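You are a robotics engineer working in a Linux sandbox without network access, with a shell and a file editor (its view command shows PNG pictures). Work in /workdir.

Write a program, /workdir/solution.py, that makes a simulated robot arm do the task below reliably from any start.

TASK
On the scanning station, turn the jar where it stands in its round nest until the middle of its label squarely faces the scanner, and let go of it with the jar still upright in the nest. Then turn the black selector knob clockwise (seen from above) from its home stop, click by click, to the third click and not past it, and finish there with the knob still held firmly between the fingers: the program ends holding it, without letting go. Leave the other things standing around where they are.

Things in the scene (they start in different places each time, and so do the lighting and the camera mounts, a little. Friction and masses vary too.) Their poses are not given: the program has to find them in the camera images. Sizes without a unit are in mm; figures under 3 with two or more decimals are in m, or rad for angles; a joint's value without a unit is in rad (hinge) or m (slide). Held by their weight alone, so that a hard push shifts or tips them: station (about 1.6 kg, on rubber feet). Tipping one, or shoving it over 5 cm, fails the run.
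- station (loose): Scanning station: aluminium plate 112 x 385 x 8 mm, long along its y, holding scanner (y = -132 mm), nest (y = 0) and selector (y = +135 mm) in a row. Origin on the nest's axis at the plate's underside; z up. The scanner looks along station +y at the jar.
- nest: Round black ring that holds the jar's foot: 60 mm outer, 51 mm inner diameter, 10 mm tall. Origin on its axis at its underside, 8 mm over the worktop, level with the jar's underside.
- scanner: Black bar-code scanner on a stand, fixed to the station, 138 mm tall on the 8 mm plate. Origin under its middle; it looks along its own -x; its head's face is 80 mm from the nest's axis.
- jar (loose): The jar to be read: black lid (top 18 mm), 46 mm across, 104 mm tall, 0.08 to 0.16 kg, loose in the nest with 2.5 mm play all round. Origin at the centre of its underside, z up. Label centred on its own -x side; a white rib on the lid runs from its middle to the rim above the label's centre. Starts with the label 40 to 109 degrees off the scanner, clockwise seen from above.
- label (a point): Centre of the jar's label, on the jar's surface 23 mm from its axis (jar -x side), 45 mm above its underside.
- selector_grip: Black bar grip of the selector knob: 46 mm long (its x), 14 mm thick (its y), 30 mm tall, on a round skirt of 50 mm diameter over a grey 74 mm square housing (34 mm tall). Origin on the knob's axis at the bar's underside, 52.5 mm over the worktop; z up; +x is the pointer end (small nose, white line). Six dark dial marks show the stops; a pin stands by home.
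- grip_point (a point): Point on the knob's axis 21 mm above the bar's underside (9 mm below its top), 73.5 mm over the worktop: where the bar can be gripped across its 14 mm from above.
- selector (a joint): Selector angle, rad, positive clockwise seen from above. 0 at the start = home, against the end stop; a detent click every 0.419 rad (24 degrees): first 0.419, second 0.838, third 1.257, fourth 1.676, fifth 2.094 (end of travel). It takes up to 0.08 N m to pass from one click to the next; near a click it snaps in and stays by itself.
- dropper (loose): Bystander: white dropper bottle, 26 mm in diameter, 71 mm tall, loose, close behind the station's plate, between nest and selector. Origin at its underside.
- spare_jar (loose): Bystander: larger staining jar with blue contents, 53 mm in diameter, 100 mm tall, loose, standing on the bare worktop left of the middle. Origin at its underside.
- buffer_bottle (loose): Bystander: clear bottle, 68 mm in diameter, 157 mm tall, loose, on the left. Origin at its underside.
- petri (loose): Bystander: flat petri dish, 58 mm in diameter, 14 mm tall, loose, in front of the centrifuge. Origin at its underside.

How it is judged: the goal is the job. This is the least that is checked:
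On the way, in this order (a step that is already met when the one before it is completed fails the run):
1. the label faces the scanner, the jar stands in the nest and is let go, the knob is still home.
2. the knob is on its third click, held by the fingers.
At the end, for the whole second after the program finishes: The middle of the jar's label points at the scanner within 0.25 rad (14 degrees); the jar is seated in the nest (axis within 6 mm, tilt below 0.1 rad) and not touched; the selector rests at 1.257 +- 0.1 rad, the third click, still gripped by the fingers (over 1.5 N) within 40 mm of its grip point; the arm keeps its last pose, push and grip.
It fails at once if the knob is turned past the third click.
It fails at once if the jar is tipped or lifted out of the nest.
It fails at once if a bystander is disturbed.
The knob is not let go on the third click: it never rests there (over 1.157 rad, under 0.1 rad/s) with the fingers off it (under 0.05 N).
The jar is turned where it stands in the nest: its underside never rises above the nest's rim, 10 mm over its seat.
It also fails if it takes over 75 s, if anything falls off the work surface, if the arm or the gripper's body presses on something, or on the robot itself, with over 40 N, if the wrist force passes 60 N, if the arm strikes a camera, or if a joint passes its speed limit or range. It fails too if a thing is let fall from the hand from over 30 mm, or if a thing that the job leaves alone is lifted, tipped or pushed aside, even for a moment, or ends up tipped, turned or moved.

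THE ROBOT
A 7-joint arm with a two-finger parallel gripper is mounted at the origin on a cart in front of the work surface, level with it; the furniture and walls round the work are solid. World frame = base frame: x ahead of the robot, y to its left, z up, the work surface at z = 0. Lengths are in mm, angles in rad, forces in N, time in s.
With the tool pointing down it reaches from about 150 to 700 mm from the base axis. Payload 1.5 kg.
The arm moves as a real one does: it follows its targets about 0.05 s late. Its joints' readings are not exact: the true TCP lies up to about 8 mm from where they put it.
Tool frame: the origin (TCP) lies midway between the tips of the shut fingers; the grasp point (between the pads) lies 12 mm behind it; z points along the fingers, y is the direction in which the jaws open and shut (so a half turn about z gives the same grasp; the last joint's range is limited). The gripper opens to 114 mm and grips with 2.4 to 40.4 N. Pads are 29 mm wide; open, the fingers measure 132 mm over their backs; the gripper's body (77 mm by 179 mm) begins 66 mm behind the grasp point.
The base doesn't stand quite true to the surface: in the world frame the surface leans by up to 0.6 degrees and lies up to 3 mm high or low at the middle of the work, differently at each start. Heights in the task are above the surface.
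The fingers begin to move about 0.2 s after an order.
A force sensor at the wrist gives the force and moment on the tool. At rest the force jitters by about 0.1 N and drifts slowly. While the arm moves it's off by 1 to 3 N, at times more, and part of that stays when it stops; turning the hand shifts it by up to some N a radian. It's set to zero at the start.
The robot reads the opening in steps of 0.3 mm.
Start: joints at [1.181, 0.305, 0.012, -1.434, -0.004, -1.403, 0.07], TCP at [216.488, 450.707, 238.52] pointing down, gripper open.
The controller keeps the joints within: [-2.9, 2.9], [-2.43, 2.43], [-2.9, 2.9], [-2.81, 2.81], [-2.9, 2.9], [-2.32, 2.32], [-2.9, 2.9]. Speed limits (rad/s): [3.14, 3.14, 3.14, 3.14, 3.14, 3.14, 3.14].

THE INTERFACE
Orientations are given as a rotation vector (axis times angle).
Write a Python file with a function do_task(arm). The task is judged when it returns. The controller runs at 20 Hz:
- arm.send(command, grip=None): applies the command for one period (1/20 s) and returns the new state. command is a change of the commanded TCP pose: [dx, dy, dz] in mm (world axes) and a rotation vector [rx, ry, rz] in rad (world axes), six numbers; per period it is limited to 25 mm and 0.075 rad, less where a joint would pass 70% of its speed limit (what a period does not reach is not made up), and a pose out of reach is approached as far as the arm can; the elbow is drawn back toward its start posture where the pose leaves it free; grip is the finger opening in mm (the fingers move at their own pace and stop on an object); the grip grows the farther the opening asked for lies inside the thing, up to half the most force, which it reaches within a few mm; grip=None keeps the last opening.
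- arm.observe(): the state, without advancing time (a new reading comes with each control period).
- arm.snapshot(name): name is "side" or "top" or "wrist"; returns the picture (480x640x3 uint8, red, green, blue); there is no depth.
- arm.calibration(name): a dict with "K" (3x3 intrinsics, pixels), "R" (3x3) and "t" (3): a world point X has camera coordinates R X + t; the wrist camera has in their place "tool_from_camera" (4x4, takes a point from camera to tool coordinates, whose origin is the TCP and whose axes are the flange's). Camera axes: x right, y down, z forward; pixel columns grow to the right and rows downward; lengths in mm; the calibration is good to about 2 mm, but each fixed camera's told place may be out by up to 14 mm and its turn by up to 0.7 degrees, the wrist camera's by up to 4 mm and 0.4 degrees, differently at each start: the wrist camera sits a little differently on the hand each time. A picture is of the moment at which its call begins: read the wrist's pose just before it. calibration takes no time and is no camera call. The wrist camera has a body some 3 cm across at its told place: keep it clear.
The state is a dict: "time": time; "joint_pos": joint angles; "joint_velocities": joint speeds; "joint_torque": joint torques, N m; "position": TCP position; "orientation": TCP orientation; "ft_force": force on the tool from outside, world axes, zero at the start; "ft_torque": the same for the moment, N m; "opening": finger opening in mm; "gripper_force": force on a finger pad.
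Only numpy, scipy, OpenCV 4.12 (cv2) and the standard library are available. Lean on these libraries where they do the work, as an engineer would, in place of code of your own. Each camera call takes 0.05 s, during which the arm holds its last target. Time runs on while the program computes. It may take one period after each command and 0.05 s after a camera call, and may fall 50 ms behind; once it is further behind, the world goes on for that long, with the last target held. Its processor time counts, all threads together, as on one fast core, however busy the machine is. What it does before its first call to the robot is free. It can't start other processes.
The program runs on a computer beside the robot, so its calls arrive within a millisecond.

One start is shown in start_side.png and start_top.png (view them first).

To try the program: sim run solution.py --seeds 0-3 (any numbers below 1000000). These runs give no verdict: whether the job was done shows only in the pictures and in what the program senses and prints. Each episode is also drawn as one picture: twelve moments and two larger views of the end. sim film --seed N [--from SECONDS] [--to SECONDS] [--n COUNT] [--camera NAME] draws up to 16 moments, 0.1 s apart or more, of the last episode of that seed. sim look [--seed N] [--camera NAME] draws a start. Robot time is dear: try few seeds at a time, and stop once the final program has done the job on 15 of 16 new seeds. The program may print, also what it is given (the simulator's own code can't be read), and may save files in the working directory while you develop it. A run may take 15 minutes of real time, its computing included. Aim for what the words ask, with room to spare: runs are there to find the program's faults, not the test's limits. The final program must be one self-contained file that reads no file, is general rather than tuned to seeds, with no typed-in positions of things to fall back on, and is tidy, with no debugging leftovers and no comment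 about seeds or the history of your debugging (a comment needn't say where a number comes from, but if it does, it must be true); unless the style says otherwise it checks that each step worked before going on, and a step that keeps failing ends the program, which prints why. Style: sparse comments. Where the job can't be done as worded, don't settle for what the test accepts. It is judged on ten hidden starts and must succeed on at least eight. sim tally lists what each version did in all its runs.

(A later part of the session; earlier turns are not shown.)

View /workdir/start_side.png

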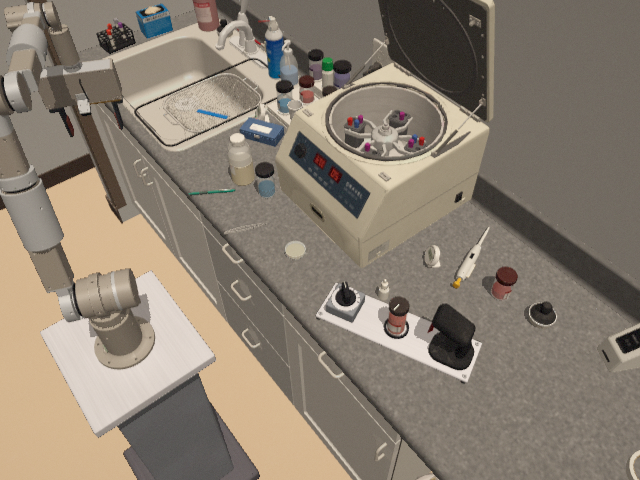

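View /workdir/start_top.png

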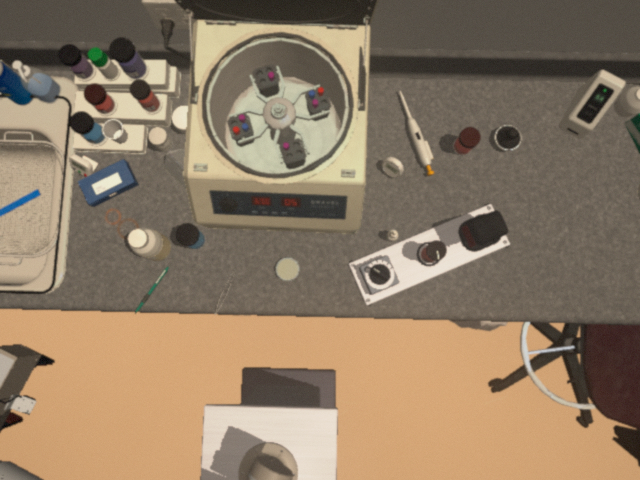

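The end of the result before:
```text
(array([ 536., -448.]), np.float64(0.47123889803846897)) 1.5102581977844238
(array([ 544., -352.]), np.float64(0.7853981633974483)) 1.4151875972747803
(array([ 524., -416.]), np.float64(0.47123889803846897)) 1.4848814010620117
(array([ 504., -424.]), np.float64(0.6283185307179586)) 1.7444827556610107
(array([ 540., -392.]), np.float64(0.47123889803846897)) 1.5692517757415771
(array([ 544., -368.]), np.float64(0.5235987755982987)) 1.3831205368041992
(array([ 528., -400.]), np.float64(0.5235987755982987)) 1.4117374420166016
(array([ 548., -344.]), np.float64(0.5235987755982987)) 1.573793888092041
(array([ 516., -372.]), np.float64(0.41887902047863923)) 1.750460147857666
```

```bash
cd /workdir; cat solution.py dev/wrap.py > dev/run.py; sim run dev/run.py --seeds 0
```

```text
seed 0: ran (36.47 s, 1.32 s of it while the program computed)
  peaks (forces smoothed over 0.04 s; joint_speed as a share of its limit): {'wrist_N': 14.15, 'joint_speed': 0.38}
  printed:
    survey [ 523.53 -446.76] [ 464.16 -325.14] [26.02 61.82] -4.063845587448116
    jar's lid [ 525.66 -444.8    -1.49   -1.71] [-0.03 -0.02  0.07  0.   -0.03  0.01] [-169.32 -169.51 -169.31] [-4.94 -5.1  -5.25]
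    jar turned 105.4 deg, label +0.1 deg off the scanner [ 525.03 -447.7 ]
    knob [ 465.54 -324.04   -2.1    -1.83] [-0.03 -0.    0.04  0.02 -0.01 -0.02] [62.03 61.88 61.67] [-3.97 -3.91 -4.32]
    click 1: knob at 0.404 rad, grip 19.8 N
    click 2: knob at 0.810 rad, grip 19.7 N
    click 3: knob at 1.228 rad, grip 19.5 N
    /workdir/dev/r_17992147429_9135.pkl
seed 0 drawn, picture: /workdir/pics/film_3_0.png
1 run
```

View /workdir/pics/film_3_0.png

```bash
cd /workdir; cat > dev/show.py <<'E'
import sys,pickle,numpy as np,cv2
from scipy.spatial.transform import Rotation as R
np.set_printoptions(precision=2,suppress=True,linewidth=200)
D=pickle.load(open(sys.argv[1],'rb')); t0,t1,k=float(sys.argv[2]),float(sys.argv[3]),int(sys.argv[4])
for c,g,s in D['log'][::k]:
    if t0<=s['time']<=t1:
        e=R.from_rotvec(s['orientation']).as_euler('xyz')
        print('%.2f'%s['time'],s['position'],'yaw %.3f'%e[2],'F',s['ft_force'],'Tz %.3f'%s['ft_torque'][2],'o %.1f g %.1f'%(s['opening'],s['gripper_force']))
im=[s[2][...,::-1] for s in D['shots'][1:]]
while len(im)%4: im.append(im[0]*0)
cv2.imwrite('m.png',np.vstack([np.hstack([j[60:,80:560] for j in im[i:i+4]]) for i in range(0,len(im),4)]))
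E
python3 dev/show.py dev/r_17992147429_9135.pkl 8 40 3
```

View /workdir/m.png

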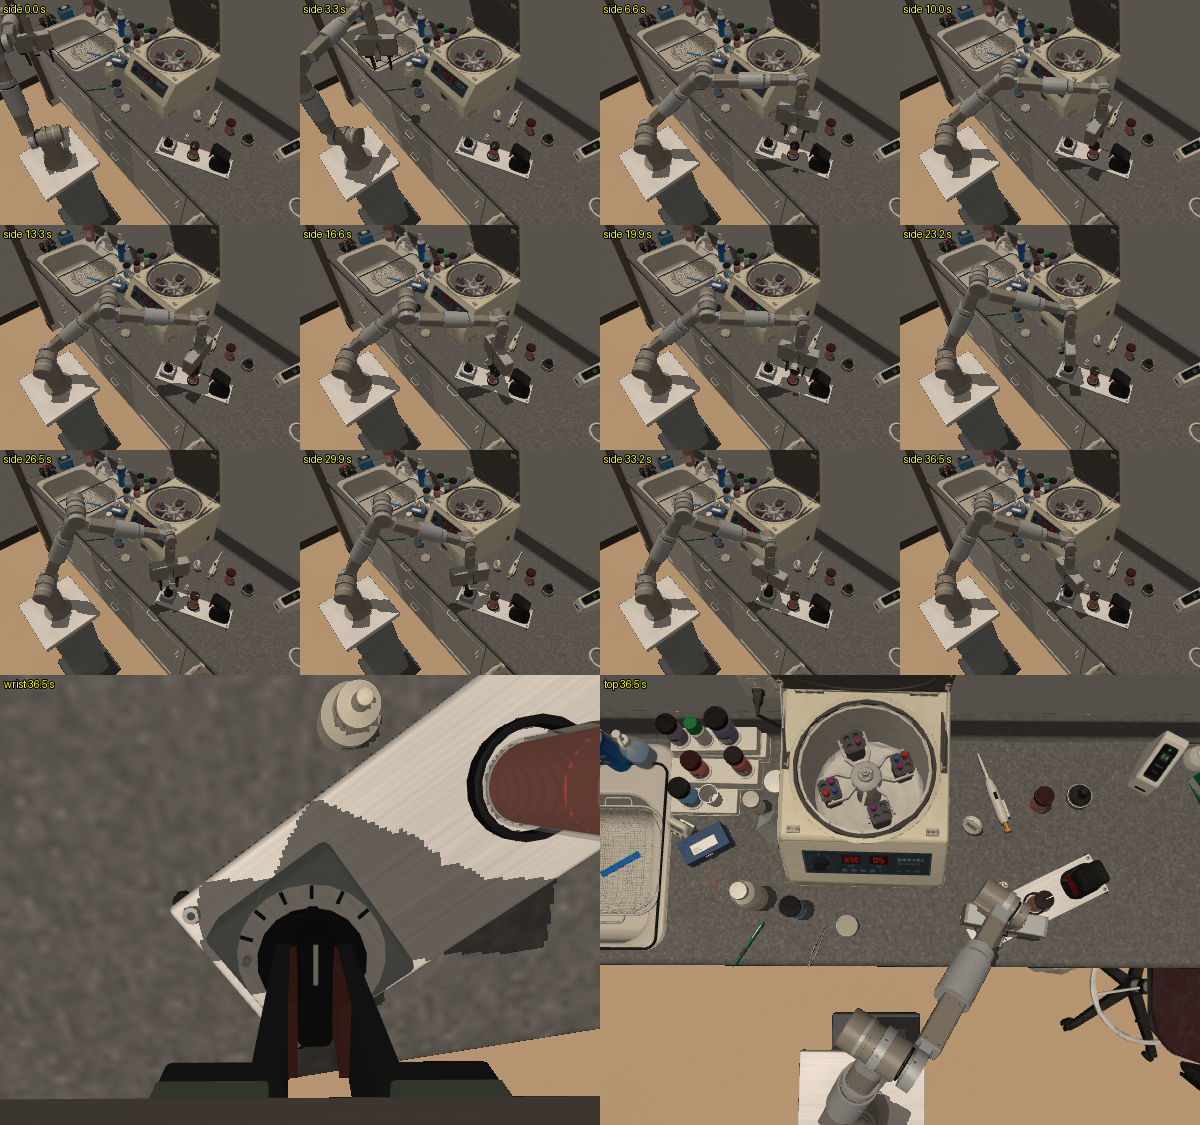

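```text
8.12 [ 523.23 -446.29  132.85] yaw -0.037 F [ 6.21 -6.33  0.24] Tz -0.081 o 72.1 g 0.0
8.27 [ 523.15 -446.78  131.73] yaw -0.213 F [ 6.94 -7.65 -0.13] Tz -0.090 o 72.1 g 0.0
8.42 [ 523.89 -446.17  131.27] yaw -0.351 F [ 6.63 -8.96  0.26] Tz -0.095 o 72.1 g 0.0
8.57 [ 523.77 -446.4   131.12] yaw -0.437 F [ 6.86 -9.68 -0.17] Tz -0.111 o 72.1 g 0.0
8.72 [ 523.7  -446.92  130.71] yaw -0.451 F [ 6.66 -9.88  0.17] Tz -0.111 o 72.1 g 0.0
8.87 [ 524.28 -447.67  129.87] yaw -0.447 F [ 6.54 -9.65 -0.13] Tz -0.116 o 72.1 g 0.0
9.07 [ 524.36 -448.16  128.61] yaw -0.451 F [  6.39 -10.35   0.13] Tz -0.114 o 72.1 g 0.0
9.22 [ 523.48 -447.3   127.52] yaw -0.515 F [  6.27 -11.02  -0.39] Tz -0.117 o 72.1 g 0.0
9.37 [ 523.08 -447.06  128.6 ] yaw -0.645 F [  6.3  -11.4   -0.19] Tz -0.124 o 72.1 g 0.0
9.52 [ 522.24 -446.31  129.73] yaw -0.810 F [  5.19 -12.63  -0.45] Tz -0.138 o 72.1 g 0.0
9.67 [ 522.82 -446.46  132.73] yaw -0.986 F [  4.72 -14.37   0.53] Tz -0.142 o 72.1 g 0.0
9.82 [ 523.43 -446.82  133.65] yaw -1.154 F [  3.92 -14.64  -0.22] Tz -0.153 o 72.1 g 0.0
9.97 [ 523.46 -446.65  132.05] yaw -1.278 F [  2.   -15.37  -0.63] Tz -0.164 o 72.1 g 0.0
10.12 [ 523.43 -446.83  131.74] yaw -1.340 F [  2.77 -15.6    0.17] Tz -0.160 o 72.1 g 0.0
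10.27 [ 524.34 -446.74  130.66] yaw -1.346 F [  2.2  -15.7   -0.29] Tz -0.154 o 72.1 g 0.0
10.42 [ 525.03 -447.32  129.35] yaw -1.345 F [  2.31 -15.68   0.17] Tz -0.152 o 72.1 g 0.0
10.62 [ 524.2  -446.56  130.02] yaw -1.355 F [  2.33 -15.94   0.16] Tz -0.161 o 72.1 g 0.0
10.77 [ 525.43 -445.18  131.1 ] yaw -1.378 F [  1.61 -15.87   0.21] Tz -0.165 o 68.7 g 0.0
10.92 [ 525.98 -444.54  131.48] yaw -1.385 F [  2.16 -15.76  -0.02] Tz -0.155 o 68.0 g 0.0
11.07 [ 525.4  -444.93  131.37] yaw -1.386 F [  2.06 -15.72  -0.25] Tz -0.155 o 68.0 g 0.0
11.22 [ 525.54 -444.91  130.94] yaw -1.386 F [  1.63 -15.64  -0.61] Tz -0.158 o 68.0 g 0.0
11.37 [ 525.58 -444.92  128.37] yaw -1.385 F [  1.66 -15.96   0.12] Tz -0.158 o 68.0 g 0.0
11.52 [ 525.6  -444.88  123.82] yaw -1.385 F [  1.98 -15.85  -0.12] Tz -0.152 o 68.0 g 0.0
11.67 [ 525.75 -444.95  118.72] yaw -1.385 F [  1.92 -16.16   0.19] Tz -0.158 o 68.0 g 0.0
11.82 [ 526.   -445.21  113.61] yaw -1.385 F [  1.9  -16.04   0.28] Tz -0.159 o 68.0 g 0.0
11.97 [ 525.89 -445.03  105.14] yaw -1.385 F [  2.06 -15.87  -0.35] Tz -0.159 o 68.0 g 0.0
12.12 [ 525.68 -444.87   97.24] yaw -1.385 F [  2.3  -15.85   0.  ] Tz -0.159 o 68.0 g 0.0
12.27 [ 525.59 -444.8    91.82] yaw -1.385 F [  1.58 -15.74  -0.21] Tz -0.149 o 68.0 g 0.0
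12.42 [ 525.54 -444.81   89.04] yaw -1.385 F [  1.59 -15.62  -0.25] Tz -0.150 o 68.0 g 0.0
12.57 [ 525.48 -444.75   87.81] yaw -1.385 F [  2.18 -15.46  -0.08] Tz -0.158 o 68.0 g 0.0
12.72 [ 525.4  -444.62   86.98] yaw -1.385 F [  2.03 -15.66  -0.22] Tz -0.148 o 68.0 g 0.0
12.87 [ 525.4  -444.55   87.37] yaw -1.385 F [  1.95 -15.88  -0.07] Tz -0.158 o 68.0 g 0.0
13.02 [ 525.84 -445.01   90.06] yaw -1.385 F [  2.41 -16.03   0.01] Tz -0.158 o 68.0 g 0.0
13.17 [ 525.88 -444.93   90.5 ] yaw -1.385 F [  2.06 -15.6    0.21] Tz -0.154 o 55.8 g 0.0
13.32 [ 525.76 -444.86   89.96] yaw -1.385 F [  2.1  -16.17  -0.05] Tz -0.155 o 51.3 g 0.0
13.47 [ 525.73 -444.84   89.52] yaw -1.385 F [  1.69 -15.63  -0.08] Tz -0.156 o 51.0 g 0.0
13.62 [ 525.67 -444.79   89.1 ] yaw -1.385 F [  1.9  -15.74  -0.09] Tz -0.160 o 51.0 g 0.0
13.77 [ 525.67 -444.83   89.22] yaw -1.385 F [  1.93 -15.8    0.1 ] Tz -0.160 o 48.6 g 0.0
13.92 [ 525.71 -444.83   89.19] yaw -1.385 F [  1.73 -15.65   0.33] Tz -0.156 o 44.2 g 20.2
14.07 [ 525.73 -444.83   89.17] yaw -1.385 F [  1.79 -15.54   0.79] Tz -0.165 o 44.2 g 20.2
14.22 [ 525.73 -444.9    89.15] yaw -1.380 F [  1.84 -15.72   1.29] Tz -0.164 o 44.2 g 20.2
14.37 [ 525.76 -444.99   89.13] yaw -1.362 F [  2.   -15.64   1.75] Tz -0.159 o 44.2 g 20.2
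14.52 [ 525.79 -445.06   89.11] yaw -1.334 F [  2.3  -15.51   2.42] Tz -0.165 o 44.2 g 20.2
14.67 [ 525.89 -445.17   89.08] yaw -1.297 F [  2.68 -15.51   2.99] Tz -0.164 o 44.2 g 20.2
14.82 [ 526.11 -445.24   89.06] yaw -1.251 F [  2.74 -15.36   3.77] Tz -0.157 o 44.2 g 20.2
14.97 [ 526.42 -445.31   89.06] yaw -1.198 F [  3.   -15.12   4.02] Tz -0.160 o 44.2 g 20.2
15.12 [ 526.56 -445.09   89.05] yaw -1.138 F [  4.03 -14.86   3.75] Tz -0.162 o 44.2 g 20.2
15.27 [ 526.45 -444.69   89.04] yaw -1.071 F [  4.76 -14.59   3.65] Tz -0.161 o 44.2 g 20.2
15.42 [ 526.24 -444.53   89.06] yaw -0.998 F [  4.84 -14.21   4.2 ] Tz -0.155 o 44.2 g 20.2
15.57 [ 526.01 -444.5    89.06] yaw -0.921 F [  6.02 -13.64   4.  ] Tz -0.153 o 44.2 g 20.2
15.72 [ 525.85 -444.61   89.09] yaw -0.840 F [  6.37 -12.66   4.45] Tz -0.149 o 44.2 g 20.2
15.87 [ 525.74 -444.73   89.08] yaw -0.755 F [  6.55 -11.72   4.13] Tz -0.138 o 44.2 g 20.2
16.02 [ 525.7  -444.78   89.07] yaw -0.668 F [  6.51 -11.73   4.41] Tz -0.141 o 44.2 g 20.2
16.17 [ 525.71 -444.8    89.1 ] yaw -0.579 F [  7.02 -11.     4.49] Tz -0.136 o 44.2 g 20.2
16.32 [ 525.7  -444.81   89.09] yaw -0.490 F [  7.07 -10.02   4.77] Tz -0.136 o 44.2 g 20.2
16.47 [ 525.75 -444.76   89.09] yaw -0.400 F [ 7.15 -9.42  4.99] Tz -0.130 o 44.2 g 20.2
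16.62 [ 525.74 -444.74   89.1 ] yaw -0.310 F [ 7.22 -8.76  4.85] Tz -0.112 o 44.2 g 20.2
16.77 [ 525.76 -444.73   89.11] yaw -0.222 F [ 7.21 -7.88  5.07] Tz -0.110 o 44.2 g 20.2
16.92 [ 525.77 -444.72   89.11] yaw -0.136 F [ 7.49 -7.07  5.11] Tz -0.101 o 44.2 g 20.2
17.07 [ 525.78 -444.71   89.11] yaw -0.053 F [ 7.34 -6.6   5.58] Tz -0.091 o 44.2 g 20.2
17.22 [ 525.77 -444.72   89.13] yaw 0.026 F [ 7.17 -5.67  5.48] Tz -0.081 o 44.2 g 20.2
17.37 [ 525.75 -444.74   89.13] yaw 0.101 F [ 6.98 -5.11  5.65] Tz -0.085 o 44.2 g 20.2
17.52 [ 525.76 -444.74   89.14] yaw 0.171 F [ 6.7  -4.01  5.48] Tz -0.079 o 44.2 g 20.2
17.67 [ 525.73 -444.74   89.11] yaw 0.236 F [ 6.05 -3.74  6.28] Tz -0.071 o 44.2 g 20.2
17.82 [ 525.72 -444.77   89.12] yaw 0.293 F [ 6.14 -3.39  6.47] Tz -0.070 o 44.2 g 20.2
17.97 [ 525.71 -444.75   89.13] yaw 0.343 F [ 6.04 -2.83  6.76] Tz -0.069 o 44.2 g 20.2
18.12 [ 525.78 -444.74   89.16] yaw 0.386 F [ 6.11 -2.58  6.44] Tz -0.061 o 44.2 g 20.2
18.27 [ 525.29 -444.91   89.14] yaw 0.418 F [ 5.82 -2.41  7.25] Tz -0.057 o 44.2 g 20.2
18.42 [ 525.05 -444.84   89.13] yaw 0.441 F [ 5.81 -2.61  8.23] Tz -0.059 o 44.2 g 20.2
18.57 [ 524.91 -444.76   89.21] yaw 0.453 F [ 5.86 -2.57  6.13] Tz -0.056 o 44.2 g 20.2
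18.72 [ 524.25 -444.48   89.25] yaw 0.455 F [ 5.32 -2.65  2.98] Tz -0.046 o 44.2 g 20.2
18.87 [ 524.36 -444.63   89.14] yaw 0.454 F [ 5.41 -2.29  6.13] Tz -0.044 o 44.2 g 20.2
19.02 [ 524.59 -444.53   89.14] yaw 0.454 F [ 5.38 -2.75  6.39] Tz -0.048 o 44.2 g 20.2
19.17 [ 524.72 -444.92   88.24] yaw 0.454 F [ 4.74 -2.92  0.69] Tz -0.033 o 46.9 g 0.1
19.32 [ 524.52 -444.63   85.54] yaw 0.453 F [ 4.65 -2.82 -0.36] Tz -0.041 o 62.2 g 0.0
19.47 [ 524.52 -443.33   86.21] yaw 0.455 F [ 4.52 -2.47  0.04] Tz -0.049 o 71.4 g 0.0
19.62 [ 526.16 -444.81   87.48] yaw 0.454 F [ 5.09 -2.44  0.17] Tz -0.044 o 72.1 g 0.0
19.77 [ 526.   -444.9    87.99] yaw 0.454 F [ 4.69 -2.39 -0.02] Tz -0.038 o 72.1 g 0.0
19.92 [ 526.12 -444.81   92.63] yaw 0.454 F [ 4.73 -2.98 -0.56] Tz -0.042 o 72.1 g 0.0
20.07 [ 526.68 -445.43  107.74] yaw 0.454 F [ 5.2  -2.75 -0.72] Tz -0.039 o 72.1 g 0.0
20.22 [ 527.01 -445.76  123.38] yaw 0.454 F [ 4.3  -2.99  0.29] Tz -0.037 o 72.1 g 0.0
20.37 [ 527.12 -445.88  132.28] yaw 0.454 F [ 4.59 -3.21  0.62] Tz -0.035 o 72.1 g 0.0
20.52 [ 526.76 -445.58  132.83] yaw 0.454 F [ 4.9  -2.79  0.04] Tz -0.041 o 72.1 g 0.0
20.67 [ 526.54 -445.63  132.12] yaw 0.454 F [ 5.1  -2.6  -0.24] Tz -0.036 o 72.1 g 0.0
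20.87 [ 525.12 -444.34  133.52] yaw 0.455 F [ 5.02 -2.59 -1.3 ] Tz -0.043 o 72.1 g 0.0
21.02 [ 523.   -445.32  149.98] yaw 0.455 F [ 4.65 -2.67  0.41] Tz -0.042 o 72.1 g 0.0
21.17 [ 522.92 -446.12  156.29] yaw 0.450 F [ 4.97 -2.71 -0.29] Tz -0.031 o 72.1 g 0.0
21.32 [ 520.38 -444.45  156.76] yaw 0.393 F [ 5.58 -3.15 -0.42] Tz -0.041 o 72.1 g 0.0
21.47 [ 514.21 -432.87  156.69] yaw 0.286 F [ 5.77 -4.63 -0.13] Tz -0.057 o 72.1 g 0.0
21.62 [ 507.28 -417.87  156.95] yaw 0.142 F [ 6.22 -4.65 -0.08] Tz -0.069 o 72.1 g 0.0
21.77 [ 499.18 -400.38  157.17] yaw -0.024 F [ 6.86 -5.57  0.69] Tz -0.083 o 72.1 g 0.0
21.92 [ 490.52 -381.43  157.37] yaw -0.200 F [ 6.83 -7.35  1.18] Tz -0.085 o 72.1 g 0.0
22.07 [ 482.67 -361.82  157.47] yaw -0.372 F [ 7.36 -9.44  0.85] Tz -0.109 o 72.1 g 0.0
22.22 [ 475.32 -345.88  157.65] yaw -0.522 F [  6.49 -10.53   0.13] Tz -0.116 o 72.1 g 0.0
22.37 [ 469.57 -333.64  157.74] yaw -0.638 F [  6.05 -10.08  -0.04] Tz -0.120 o 72.1 g 0.0
22.52 [ 466.14 -326.42  157.82] yaw -0.707 F [  5.85 -10.9    0.28] Tz -0.129 o 72.1 g 0.0
22.67 [ 465.1  -326.26  154.2 ] yaw -0.724 F [  5.99 -12.29   1.07] Tz -0.127 o 72.1 g 0.0
22.82 [ 465.12 -325.64  125.8 ] yaw -0.723 F [  6.33 -11.12  -0.48] Tz -0.133 o 72.1 g 0.0
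22.97 [ 464.37 -324.62  103.71] yaw -0.721 F [  5.3  -12.19  -0.87] Tz -0.134 o 72.1 g 0.0
23.12 [ 464.53 -325.41  101.03] yaw -0.719 F [  5.92 -11.97   0.1 ] Tz -0.132 o 72.1 g 0.0
23.32 [ 463.81 -325.14   99.24] yaw -0.720 F [  6.03 -11.77   0.02] Tz -0.133 o 72.1 g 0.0
23.47 [ 463.5  -324.78   97.4 ] yaw -0.673 F [  5.99 -11.98   0.07] Tz -0.122 o 72.1 g 0.0
23.62 [ 463.49 -324.77   97.24] yaw -0.560 F [  6.45 -10.61  -0.23] Tz -0.116 o 72.1 g 0.0
23.77 [ 463.87 -325.11   99.27] yaw -0.406 F [ 6.51 -8.83  0.47] Tz -0.112 o 72.1 g 0.0
23.92 [ 463.99 -325.13  100.24] yaw -0.232 F [ 7.13 -8.39 -0.32] Tz -0.093 o 72.1 g 0.0
24.07 [ 464.03 -325.17  100.64] yaw -0.056 F [ 6.19 -6.02 -0.58] Tz -0.087 o 72.1 g 0.0
24.22 [ 464.09 -325.17  100.81] yaw 0.083 F [ 6.75 -5.11  0.42] Tz -0.066 o 72.1 g 0.0
24.37 [ 464.11 -325.16  100.88] yaw 0.168 F [ 6.   -4.61  0.15] Tz -0.065 o 72.1 g 0.0
24.52 [ 464.28 -325.26  101.77] yaw 0.184 F [ 5.82 -4.57  0.08] Tz -0.057 o 72.1 g 0.0
24.67 [ 464.05 -325.12  102.62] yaw 0.180 F [ 5.71 -4.33  0.02] Tz -0.055 o 72.1 g 0.0
24.87 [ 463.89 -324.86  102.66] yaw 0.180 F [ 5.81 -4.39 -0.1 ] Tz -0.062 o 72.1 g 0.0
25.02 [ 464.43 -325.01  102.61] yaw 0.247 F [ 5.51 -4.31 -0.11] Tz -0.063 o 72.1 g 0.0
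25.17 [ 465.88 -325.68  102.27] yaw 0.377 F [ 5.32 -3.52 -0.04] Tz -0.044 o 72.1 g 0.0
25.32 [ 465.1  -325.49  101.36] yaw 0.540 F [ 4.11 -2.46  0.05] Tz -0.041 o 72.1 g 0.0
25.47 [ 464.7  -325.35  101.1 ] yaw 0.717 F [ 3.41 -1.04 -0.04] Tz -0.017 o 72.1 g 0.0
25.62 [ 464.34 -325.27  101.01] yaw 0.884 F [ 2.16 -0.78 -0.12] Tz -0.013 o 72.1 g 0.0
25.77 [ 464.24 -325.19  100.96] yaw 1.008 F [1.02 0.02 0.51] Tz -0.003 o 72.1 g 0.0
25.92 [ 464.2  -325.17  100.96] yaw 1.071 F [ 0.66  0.15 -0.19] Tz -0.002 o 72.1 g 0.0
26.07 [ 463.3  -324.91  100.8 ] yaw 1.079 F [ 0.43 -0.11  0.44] Tz -0.004 o 72.1 g 0.0
26.22 [ 462.4  -324.5   100.65] yaw 1.078 F [ 0.18 -0.02 -0.37] Tz 0.003 o 72.1 g 0.0
26.42 [ 463.53 -324.61  101.85] yaw 1.078 F [ 0.32 -0.32 -0.15] Tz -0.004 o 72.1 g 0.0
26.57 [ 465.11 -324.1   102.02] yaw 1.076 F [ 0.26 -0.14 -0.09] Tz 0.001 o 64.9 g 0.0
26.72 [ 465.66 -323.87  100.84] yaw 1.076 F [ 0.33 -0.03 -0.28] Tz -0.002 o 48.6 g 0.0
26.87 [ 465.45 -324.04  100.37] yaw 1.076 F [ 0.26 -0.29 -0.21] Tz -0.004 o 36.7 g 0.0
27.02 [ 465.53 -324.07  100.3 ] yaw 1.076 F [ 0.58 -0.33  0.23] Tz -0.000 o 36.0 g 0.0
27.17 [ 466.49 -324.68   98.4 ] yaw 1.076 F [0.28 0.06 0.07] Tz -0.001 o 36.0 g 0.0
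27.32 [ 467.38 -325.26   94.15] yaw 1.076 F [ 0.68  0.22 -0.24] Tz -0.004 o 36.0 g 0.0
27.47 [ 466.52 -324.67   86.88] yaw 1.076 F [0.1  0.29 0.35] Tz 0.001 o 36.0 g 0.0
27.62 [ 465.97 -324.32   79.28] yaw 1.077 F [0.31 0.31 0.08] Tz -0.002 o 36.0 g 0.0
27.77 [ 465.74 -324.18   72.02] yaw 1.076 F [0.36 0.17 0.16] Tz -0.001 o 36.0 g 0.0
27.92 [ 465.62 -324.11   65.66] yaw 1.076 F [ 0.58 -0.28 -0.12] Tz 0.001 o 36.0 g 0.0
28.07 [ 465.59 -324.07   60.96] yaw 1.076 F [ 0.66 -0.07 -0.02] Tz 0.003 o 36.0 g 0.0
28.22 [ 465.56 -324.04   58.65] yaw 1.076 F [ 0.14  0.2  -0.27] Tz -0.002 o 36.0 g 0.0
28.37 [ 465.33 -323.91   58.56] yaw 1.076 F [ 0.32 -0.02  0.02] Tz -0.008 o 36.0 g 0.0
28.52 [ 464.97 -323.69   58.41] yaw 1.076 F [ 0.37 -0.32 -0.02] Tz -0.001 o 36.0 g 0.0
28.67 [ 464.63 -323.42   58.22] yaw 1.077 F [ 0.64  0.18 -0.35] Tz -0.002 o 36.0 g 0.0
28.82 [ 465.83 -324.27   59.26] yaw 1.076 F [ 0.34 -0.01 -0.33] Tz -0.005 o 36.0 g 0.0
28.97 [ 466.04 -324.36   59.46] yaw 1.076 F [ 0.42  0.18 -0.03] Tz -0.010 o 23.8 g 0.0
29.12 [ 465.9  -324.29   59.32] yaw 1.076 F [ 0.45  0.04 -0.12] Tz -0.001 o 19.0 g 0.0
29.27 [ 465.75 -324.2    59.25] yaw 1.076 F [ 0.36 -0.01 -0.07] Tz -0.004 o 19.0 g 0.0
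29.42 [ 465.64 -324.11   59.16] yaw 1.076 F [ 0.46 -0.02 -0.02] Tz -0.006 o 19.0 g 0.0
29.57 [ 466.19 -324.41   59.13] yaw 1.077 F [ 0.62 -0.47 -0.05] Tz 0.018 o 13.9 g 20.2
29.72 [ 466.2  -324.41   59.14] yaw 1.076 F [ 0.73 -0.42 -0.02] Tz 0.008 o 13.9 g 20.2
29.87 [ 466.17 -324.42   59.13] yaw 1.072 F [ 1.29 -0.63 -0.27] Tz 0.131 o 13.9 g 20.2
30.02 [ 466.13 -324.45   59.16] yaw 1.045 F [ 2.83 -1.46 -1.28] Tz 0.470 o 13.9 g 20.3
30.17 [ 466.08 -324.49   59.17] yaw 0.998 F [ 4.25 -1.67 -1.3 ] Tz 0.702 o 14.3 g 20.6
30.32 [ 466.15 -324.39   59.18] yaw 0.935 F [ 4.7  -1.88 -1.38] Tz 0.777 o 14.6 g 21.1
30.47 [ 466.26 -324.28   59.23] yaw 0.865 F [ 5.69 -2.28 -1.49] Tz 0.811 o 15.3 g 21.6
30.62 [ 466.3  -324.25   59.24] yaw 0.797 F [ 6.09 -2.75 -1.27] Tz 0.834 o 15.6 g 22.0
30.77 [ 466.31 -324.26   59.26] yaw 0.739 F [ 6.61 -2.93 -1.26] Tz 0.835 o 15.6 g 22.0
30.92 [ 466.29 -324.3    59.28] yaw 0.689 F [ 8.51 -4.23 -1.64] Tz 0.729 o 15.3 g 21.4
31.07 [ 466.27 -324.29   59.27] yaw 0.665 F [ 9.05 -4.58 -1.61] Tz 0.480 o 15.0 g 20.3
31.22 [ 466.29 -324.3    59.26] yaw 0.651 F [ 9.56 -5.12 -1.75] Tz 0.254 o 14.6 g 19.8
31.42 [ 466.22 -324.32   59.28] yaw 0.647 F [ 9.79 -5.53 -1.7 ] Tz 0.146 o 14.3 g 19.9
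31.57 [ 466.16 -324.33   59.3 ] yaw 0.633 F [ 9.86 -5.9  -1.21] Tz 0.231 o 14.3 g 20.0
31.72 [ 466.13 -324.38   59.3 ] yaw 0.599 F [10.41 -5.46 -1.35] Tz 0.444 o 14.3 g 20.2
31.87 [ 466.13 -324.4    59.31] yaw 0.549 F [11.1  -5.69 -1.29] Tz 0.648 o 14.6 g 20.9
32.02 [ 466.19 -324.39   59.34] yaw 0.485 F [11.77 -6.03 -0.6 ] Tz 0.739 o 15.0 g 21.4
32.17 [ 466.28 -324.38   59.38] yaw 0.416 F [12.16 -6.67 -0.26] Tz 0.831 o 15.6 g 22.1
32.32 [ 466.34 -324.35   59.37] yaw 0.350 F [13.25 -7.61 -1.02] Tz 0.809 o 15.6 g 22.3
32.47 [ 466.33 -324.37   59.36] yaw 0.296 F [13.33 -7.97 -0.25] Tz 0.763 o 15.6 g 22.0
32.62 [ 466.33 -324.42   59.38] yaw 0.258 F [14.16 -8.9  -0.2 ] Tz 0.582 o 15.3 g 20.9
32.77 [ 466.34 -324.43   59.39] yaw 0.239 F [14.55 -9.08 -0.27] Tz 0.353 o 15.0 g 20.0
32.92 [ 466.28 -324.45   59.34] yaw 0.231 F [13.97 -9.25  1.1 ] Tz 0.204 o 14.6 g 19.7
33.12 [ 466.15 -324.49   59.33] yaw 0.228 F [14.01 -8.49  3.31] Tz 0.167 o 14.3 g 19.9
33.27 [ 466.12 -324.48   59.31] yaw 0.206 F [14.37 -8.89  3.13] Tz 0.267 o 14.3 g 20.0
33.42 [ 466.11 -324.5    59.35] yaw 0.167 F [14.4  -9.68  1.31] Tz 0.476 o 14.6 g 20.4
33.57 [ 465.27 -324.05   59.43] yaw 0.112 F [14.26 -9.48  0.16] Tz 0.686 o 15.0 g 21.1
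33.72 [ 465.05 -324.05   59.36] yaw 0.043 F [ 15.02 -10.27   2.6 ] Tz 0.672 o 15.3 g 21.6
33.87 [ 465.04 -324.08   59.37] yaw -0.023 F [ 14.82 -10.82   3.33] Tz 0.843 o 15.6 g 22.5
34.02 [ 464.91 -324.1    59.35] yaw -0.088 F [ 14.12 -10.98   4.27] Tz 0.760 o 15.6 g 22.2
34.17 [ 464.92 -324.1    59.36] yaw -0.138 F [ 13.95 -11.43   4.15] Tz 0.665 o 15.6 g 21.6
34.32 [ 464.92 -324.09   59.34] yaw -0.170 F [ 14.32 -11.51   4.  ] Tz 0.457 o 15.3 g 20.5
34.47 [ 464.93 -324.11   59.32] yaw -0.184 F [ 13.81 -11.41   6.04] Tz 0.231 o 15.0 g 19.7
34.62 [ 464.89 -324.08   59.21] yaw -0.188 F [ 12.56 -10.43  10.23] Tz 0.088 o 14.6 g 19.5
34.82 [ 464.76 -324.09   59.17] yaw -0.186 F [11.03 -9.56 12.61] Tz 0.041 o 14.3 g 19.8
34.97 [ 464.73 -324.07   59.16] yaw -0.185 F [10.67 -9.25 12.95] Tz -0.003 o 13.9 g 20.1
35.12 [ 464.78 -324.04   59.15] yaw -0.185 F [10.53 -9.16 13.31] Tz -0.053 o 13.9 g 20.2
```

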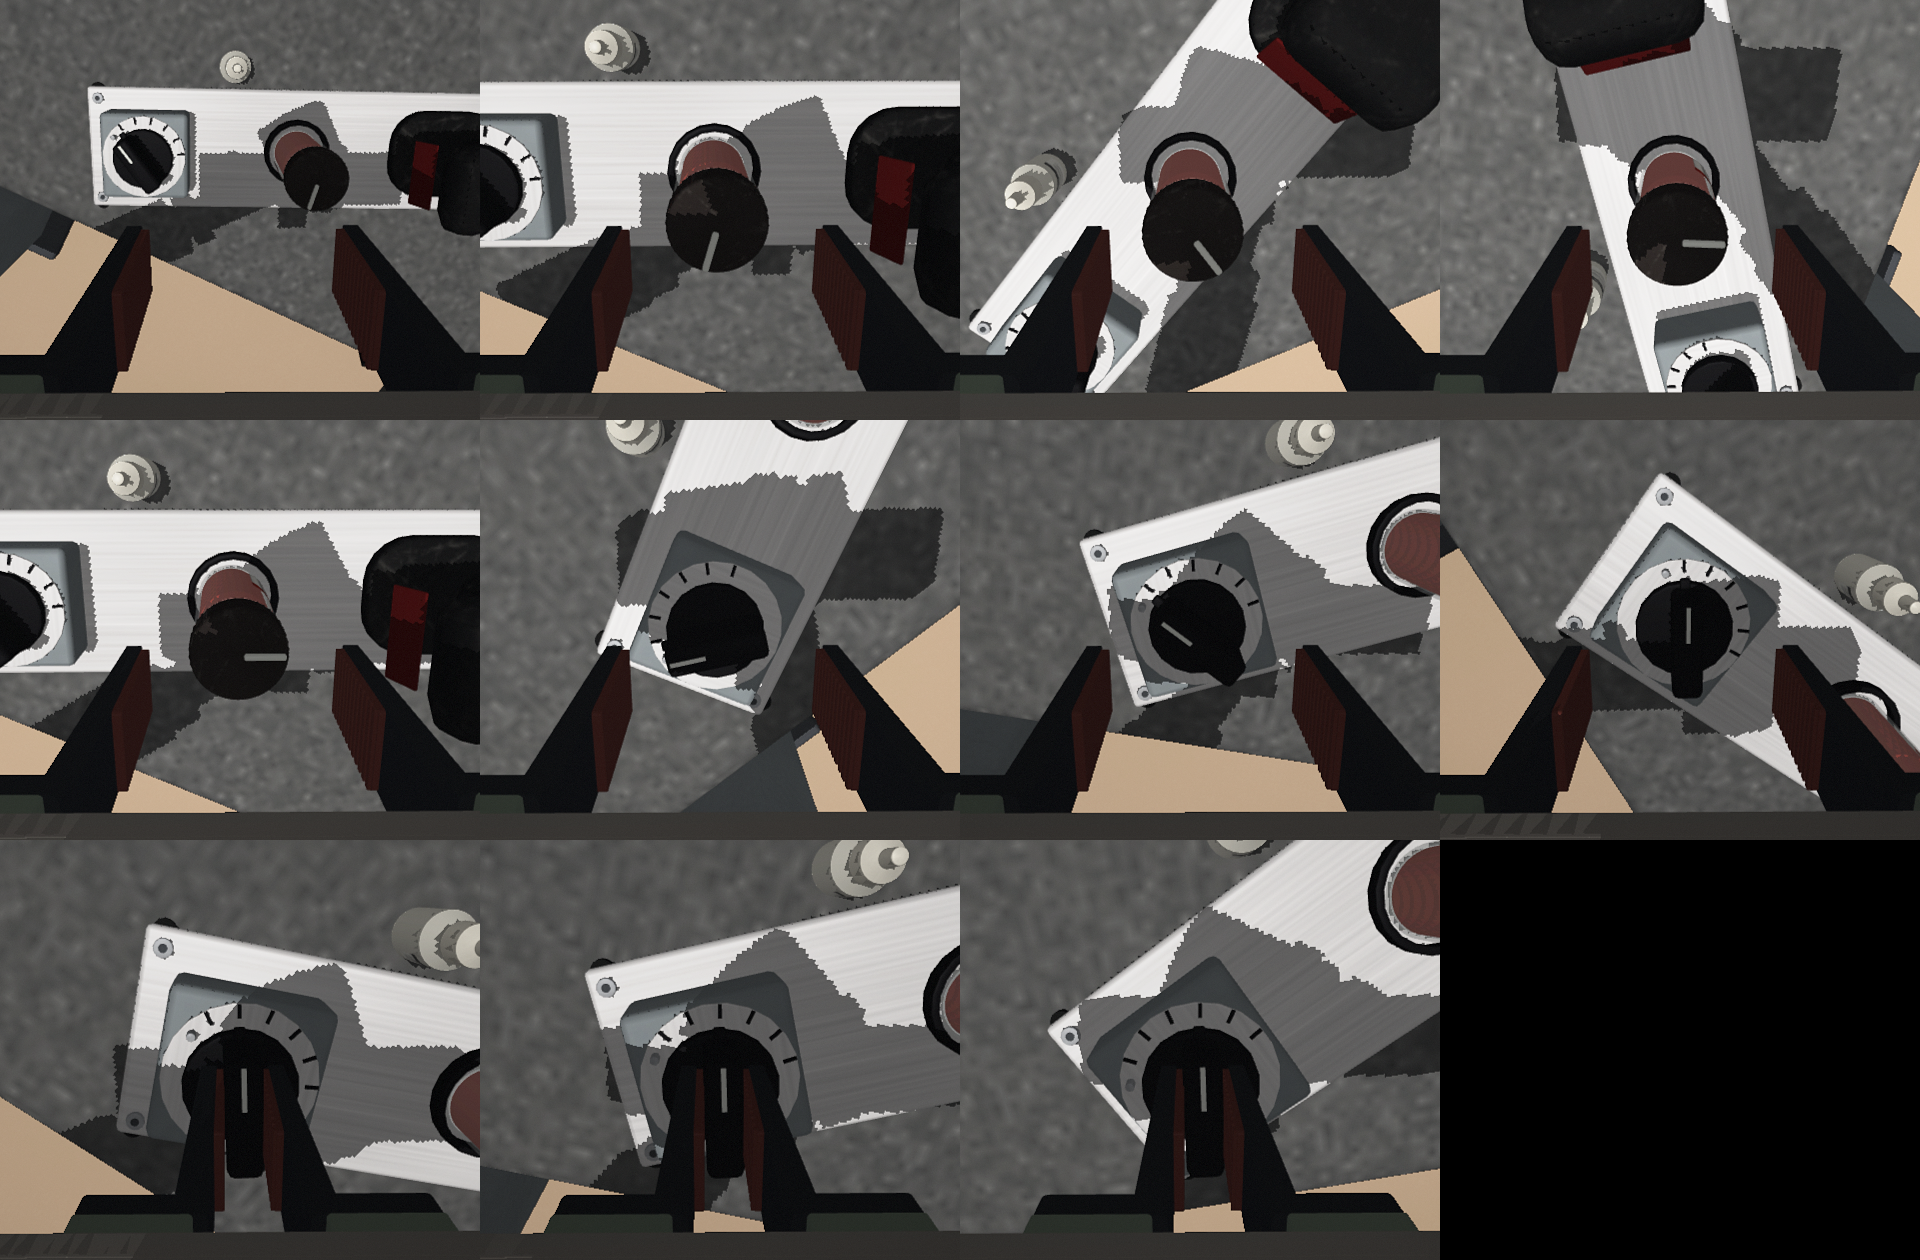

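```bash
cd /workdir; cat > dev/t5.py <<'E'
import sys,pickle,numpy as np,cv2
from scipy.spatial.transform import Rotation as R
D=pickle.load(open(sys.argv[1],'rb')); L=D['log']
p0=np.array(D['shots'][0][1]['position'])
cmd=p0+np.cumsum([l[0][:3] for l in L],0); pos=np.array([l[2]['position'] for l in L]); t=np.array([l[2]['time'] for l in L])
F=np.array([l[2]['ft_force'] for l in L])
W=1800; img=np.full((1200,W,3),255,np.uint8)
def plot(y,row,scale,col,off=0):
    pts=np.c_[(t-6)/(t[-1]-6)*W,row*300+150-np.clip((y-off)*scale,-150,150)].astype(np.int32); cv2.polylines(img,[pts],False,col,1,cv2.LINE_AA)
for k in range(3):
    off=np.median(cmd[:,k]-pos[:,k])
    plot(cmd[:,k]-pos[:,k],k,25,(0,0,255),off); plot(np.gradient(pos[:,k],t),k,5,(255,0,0)); plot(t*0,k,1,(0,0,0))
    plot(F[:,k],3,8,[(0,0,255),(0,160,0),(255,0,0)][k])
for s in range(6,int(t[-1])+1):
    x=int((s-6)/(t[-1]-6)*W); cv2.line(img,(x,0),(x,1200),(220,220,220)); cv2.putText(img,str(s),(x,12),0,.4,(0,0,0))
cv2.imwrite('m.png',img)
np.set_printoptions(precision=2,suppress=True,linewidth=200)
for i in np.where((t>12.2)&(t<13.8))[0]: print('%.2f'%t[i],cmd[i],pos[i],np.array(L[i][2]['joint_torque']))
E
python3 dev/t5.py dev/r_17992147429_9135.pkl
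```

View /workdir/m.png

```text
12.22 [ 522.07 -445.16   89.82] [ 525.6  -444.82   93.34] [ -1.12 -20.74  -0.53   6.72  -0.7    0.3    0.06]
12.27 [ 522.07 -445.16   88.69] [ 525.59 -444.8    91.82] [ -1.12 -20.74  -0.53   6.71  -0.69   0.28   0.06]
12.32 [ 522.07 -445.16   87.85] [ 525.56 -444.8    90.64] [ -1.13 -20.75  -0.52   6.72  -0.69   0.28   0.06]
12.37 [ 522.07 -445.16   87.32] [ 525.56 -444.8    89.73] [ -1.13 -21.21  -0.5    6.66  -0.69   0.29   0.06]
12.42 [ 522.09 -445.16   87.02] [ 525.54 -444.81   89.04] [ -1.11 -21.81  -0.49   6.66  -0.69   0.28   0.06]
12.47 [ 522.11 -445.15   87.  ] [ 525.51 -444.78   88.5 ] [ -1.12 -22.72  -0.48   6.67  -0.69   0.3    0.07]
12.52 [ 522.14 -445.16   87.09] [ 525.5  -444.75   88.14] [ -1.13 -23.79  -0.47   6.63  -0.69   0.28   0.06]
12.57 [ 522.18 -445.17   87.25] [ 525.48 -444.75   87.81] [ -1.13 -25.02  -0.45   6.62  -0.69   0.29   0.06]
12.62 [ 522.21 -445.18   87.47] [ 525.47 -444.7    87.52] [ -1.13 -26.47  -0.46   6.62  -0.69   0.28   0.07]
12.67 [ 522.25 -445.2    87.76] [ 525.45 -444.66   87.25] [ -1.12 -28.17  -0.44   6.6   -0.69   0.29   0.06]
12.72 [ 522.29 -445.22   88.09] [ 525.4  -444.62   86.98] [ -1.13 -30.1   -0.42   6.61  -0.69   0.29   0.04]
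12.77 [ 522.34 -445.26   88.48] [ 525.37 -444.58   86.73] [ -1.13 -31.77  -0.42   6.62  -0.69   0.28   0.06]
12.82 [ 522.4  -445.3    88.93] [ 525.34 -444.51   86.76] [ -1.1  -32.33  -0.45   6.8   -0.7    0.28   0.06]
12.87 [ 522.47 -445.36   89.36] [ 525.4  -444.55   87.37] [ -1.14 -31.95  -0.43   6.72  -0.69   0.3    0.06]
12.92 [ 522.52 -445.41   89.67] [ 525.57 -444.74   88.4 ] [ -1.14 -31.5   -0.39   6.6   -0.68   0.29   0.07]
12.97 [ 522.53 -445.42   89.78] [ 525.73 -444.91   89.35] [ -1.12 -31.21  -0.36   6.53  -0.68   0.29   0.06]
13.02 [ 522.52 -445.4    89.7 ] [ 525.84 -445.01   90.06] [ -1.12 -31.13  -0.34   6.51  -0.68   0.28   0.05]
13.07 [ 522.48 -445.36   89.47] [ 525.89 -445.02   90.48] [ -1.13 -31.17  -0.35   6.55  -0.68   0.29   0.05]
13.12 [ 522.44 -445.31   89.17] [ 525.89 -445.     90.58] [ -1.13 -31.27  -0.34   6.57  -0.68   0.29   0.06]
13.17 [ 522.39 -445.27   88.84] [ 525.88 -444.93   90.5 ] [ -1.13 -31.37  -0.35   6.6   -0.68   0.3    0.06]
13.22 [ 522.35 -445.24   88.53] [ 525.84 -444.9    90.33] [ -1.13 -31.44  -0.33   6.61  -0.68   0.29   0.06]
13.27 [ 522.31 -445.22   88.25] [ 525.82 -444.87   90.13] [ -1.14 -31.46  -0.33   6.64  -0.68   0.3    0.06]
13.32 [ 522.28 -445.21   88.01] [ 525.76 -444.86   89.96] [ -1.12 -31.47  -0.32   6.63  -0.68   0.29   0.07]
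13.37 [ 522.26 -445.2    87.8 ] [ 525.75 -444.86   89.79] [ -1.12 -31.49  -0.31   6.61  -0.69   0.29   0.06]
13.42 [ 522.24 -445.18   87.63] [ 525.73 -444.84   89.64] [ -1.12 -31.55  -0.3    6.62  -0.69   0.28   0.06]
13.47 [ 522.23 -445.18   87.49] [ 525.73 -444.84   89.52] [ -1.12 -31.65  -0.3    6.61  -0.69   0.28   0.05]
13.52 [ 522.21 -445.17   87.38] [ 525.71 -444.84   89.37] [ -1.12 -31.78  -0.29   6.62  -0.69   0.29   0.06]
13.57 [ 522.2  -445.16   87.29] [ 525.7  -444.84   89.2 ] [ -1.11 -31.97  -0.29   6.62  -0.68   0.29   0.05]
13.62 [ 522.19 -445.15   87.24] [ 525.67 -444.79   89.1 ] [ -1.11 -31.71  -0.29   6.68  -0.69   0.28   0.06]
13.67 [ 522.19 -445.15   87.2 ] [ 525.69 -444.81   89.16] [ -1.14 -31.49  -0.28   6.61  -0.69   0.3    0.06]
13.72 [ 522.19 -445.15   87.16] [ 525.7  -444.82   89.23] [ -1.13 -31.41  -0.27   6.6   -0.69   0.31   0.05]
13.77 [ 522.18 -445.14   87.1 ] [ 525.67 -444.83   89.22] [ -1.12 -31.43  -0.26   6.59  -0.69   0.33   0.06]
```

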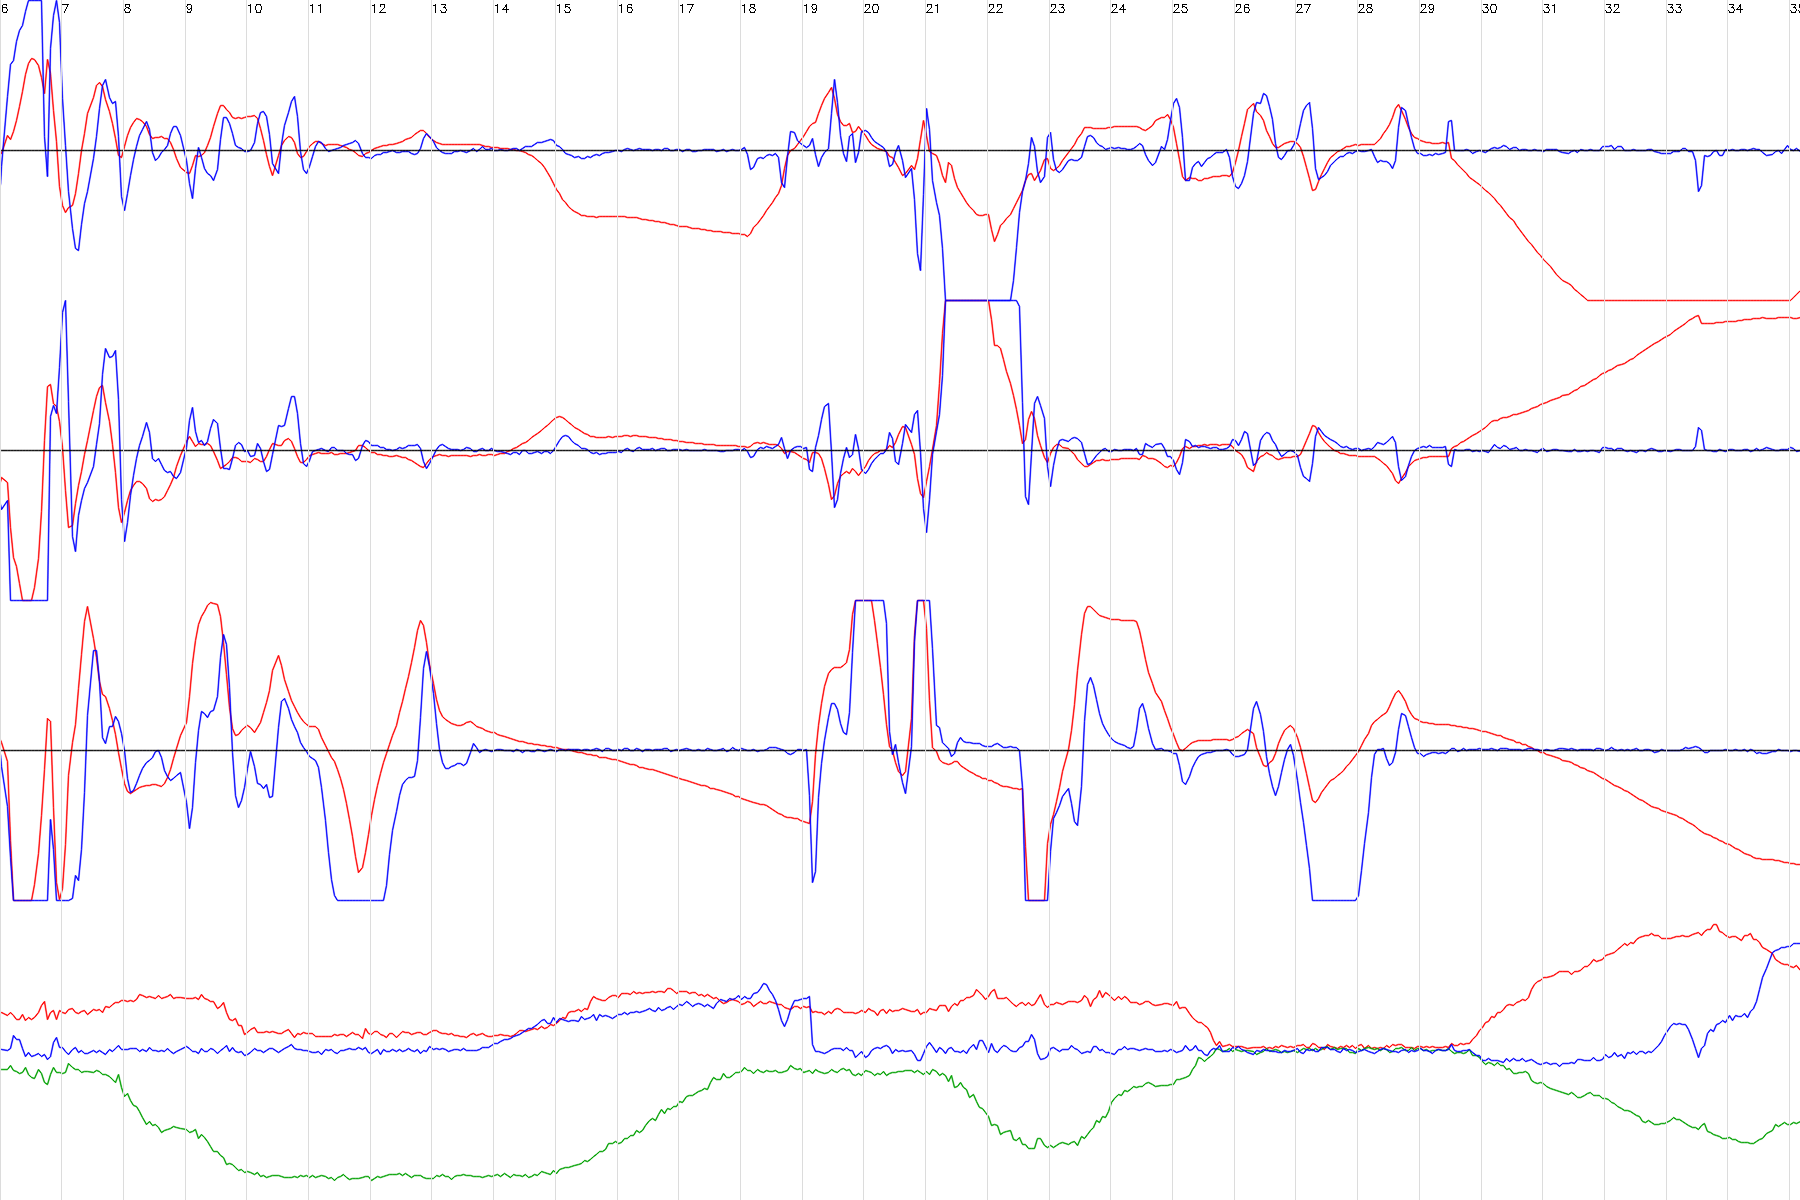

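```bash
cd /workdir; python3 - <<'E'
import pickle,numpy as np
from scipy.spatial.transform import Rotation as R
np.set_printoptions(precision=4,suppress=True,linewidth=200)
D=pickle.load(open('dev/r_17992147429_9135.pkl','rb'))
s=D['shots'][0][1]; print(s['time'],s['position'],s['joint_pos'],R.from_rotvec(s['orientation']).as_euler('xyz'))
for c,g,s in D['log'][:14]: print(s['time'],c,s['position'],R.from_rotvec(s['orientation']).as_euler('xyz'))
print([ (round(s[1]['time'],2)) for s in D['shots']])
for s in D['shots'][1:]: print(s[1]['joint_pos'], s[1]['joint_velocities'])
E
```

```text
0.0 [212.9812 450.3779 236.5264] [ 1.1824  0.3049  0.0146 -1.4388 -0.0003 -1.4028  0.0682] [-3.1378  0.0051  1.1282]
1.4167 [ 0.      0.      1.9439  0.0006 -0.0011  0.    ] [212.8928 450.1499 236.6257] [-3.1379  0.0057  1.1282]
1.4667 [ 0.      0.      5.3301  0.0007 -0.0012  0.    ] [212.4823 448.7321 238.1824] [-3.1388  0.0097  1.128 ]
1.5167 [ 0.      0.      7.9637  0.0015 -0.0013  0.0001] [212.6335 447.6778 243.6507] [-3.1408  0.0117  1.1273]
1.5667 [ 0.      0.      9.8449  0.002  -0.0011  0.0002] [213.1171 447.6197 252.3476] [3.1412 0.0091 1.1269]
1.6167 [ 0.      0.     10.9737  0.0017 -0.0007  0.0003] [213.4223 448.1306 262.7858] [3.1411 0.0049 1.1269]
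1.6667 [ 0.      0.     11.3499  0.0009 -0.0003  0.0003] [213.5113 448.5877 274.2152] [3.1412 0.0015 1.1274]
1.7167 [ 0.      0.     10.9737  0.0003 -0.0001  0.0002] [213.4955 448.8128 285.8177] [ 3.1413 -0.0004  1.128 ]
1.7667 [ 0.      0.      9.8449 -0.      0.0001  0.0001] [213.5002 448.9901 296.898 ] [ 3.1414 -0.0016  1.1283]
1.8167 [ 0.      0.      7.9637 -0.0003  0.0002 -0.    ] [213.6384 449.1289 306.6958] [ 3.1413 -0.0025  1.1284]
1.8667 [ 0.      0.      5.3301 -0.0004  0.0003 -0.    ] [213.7259 449.1915 314.448 ] [ 3.1413 -0.003   1.1283]
1.9167 [ 0.      0.      1.9439 -0.0005  0.0003 -0.    ] [213.7723 449.2449 319.5937] [ 3.1413 -0.0036  1.1282]
1.9667 [ 0.1935 -0.5546  0.     -0.0006  0.0004 -0.0004] [214.0031 449.2368 321.6941] [ 3.1413 -0.0039  1.1278]
2.0167 [ 0.5726 -1.6415  0.     -0.0007  0.0004 -0.0013] [214.3561 448.8602 321.6293] [ 3.1415 -0.003   1.1267]
2.0667 [ 0.9401 -2.6949  0.     -0.0005  0.0003 -0.0021] [215.2868 448.4916 321.918 ] [ 3.1416 -0.0045  1.125 ]
[0.0, 6.02, 7.42, 8.92, 10.42, 20.67, 23.22, 24.72, 26.22, 31.32, 32.97, 34.62]
[-0.5329  0.6769 -0.1608 -0.8408  0.1003 -1.627  -1.1241] [-0.0591 -0.0299  0.1083 -0.0495 -0.0683  0.0385  0.0326]
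[-0.6469  0.8277 -0.0352 -0.8863  0.0258 -1.4336 -1.1248] [-0.0402 -0.0383  0.0626 -0.0311 -0.0461  0.0073  0.0226]
[-0.6225  0.8366 -0.0875 -0.8726  0.0646 -1.4346 -0.2448] [-0.0384  0.0015  0.0849 -0.0005 -0.0593  0.0114  0.0007]
[-0.6093  0.8425 -0.1179 -0.8673  0.0877 -1.4355  0.6452] [-0.0417 -0.0114  0.0954 -0.04   -0.0654  0.0223  0.0299]
[-0.7365  0.7921  0.1872 -0.9264 -0.1343 -1.4309 -1.0394] [ 0.0121  0.0037 -0.0298 -0.0348  0.025   0.0139 -0.0101]
[-0.505   0.5634 -0.0739 -1.4409  0.0434 -1.1416  0.1345] [-0.0274 -0.0005  0.0416 -0.0222 -0.0223  0.009   0.0244]
[-0.6292  0.5275  0.1156 -1.4788 -0.0642 -1.1366 -0.6809] [ 0.0275  0.0003 -0.0397 -0.001   0.0195 -0.0022  0.0066]
[-0.7021  0.5183  0.2228 -1.501  -0.1212 -1.1386 -1.5349] [ 0.0513 -0.0001 -0.0722 -0.0008  0.0395 -0.0006 -0.0298]
[-0.5391  0.5958 -0.0179 -1.5013  0.0149 -1.0421 -1.21  ] [-0.0007  0.     -0.001   0.0015 -0.014  -0.0113 -0.1297]
[-0.5047  0.606  -0.0708 -1.49    0.049  -1.0458 -0.8187] [-0.0178 -0.001   0.0355  0.0031 -0.0359 -0.0112  0.0096]
[-0.4867  0.6117 -0.0986 -1.4848  0.0656 -1.0512 -0.4128] [-0.027  -0.0018  0.0444  0.0018 -0.0315 -0.01    0.0564]
```

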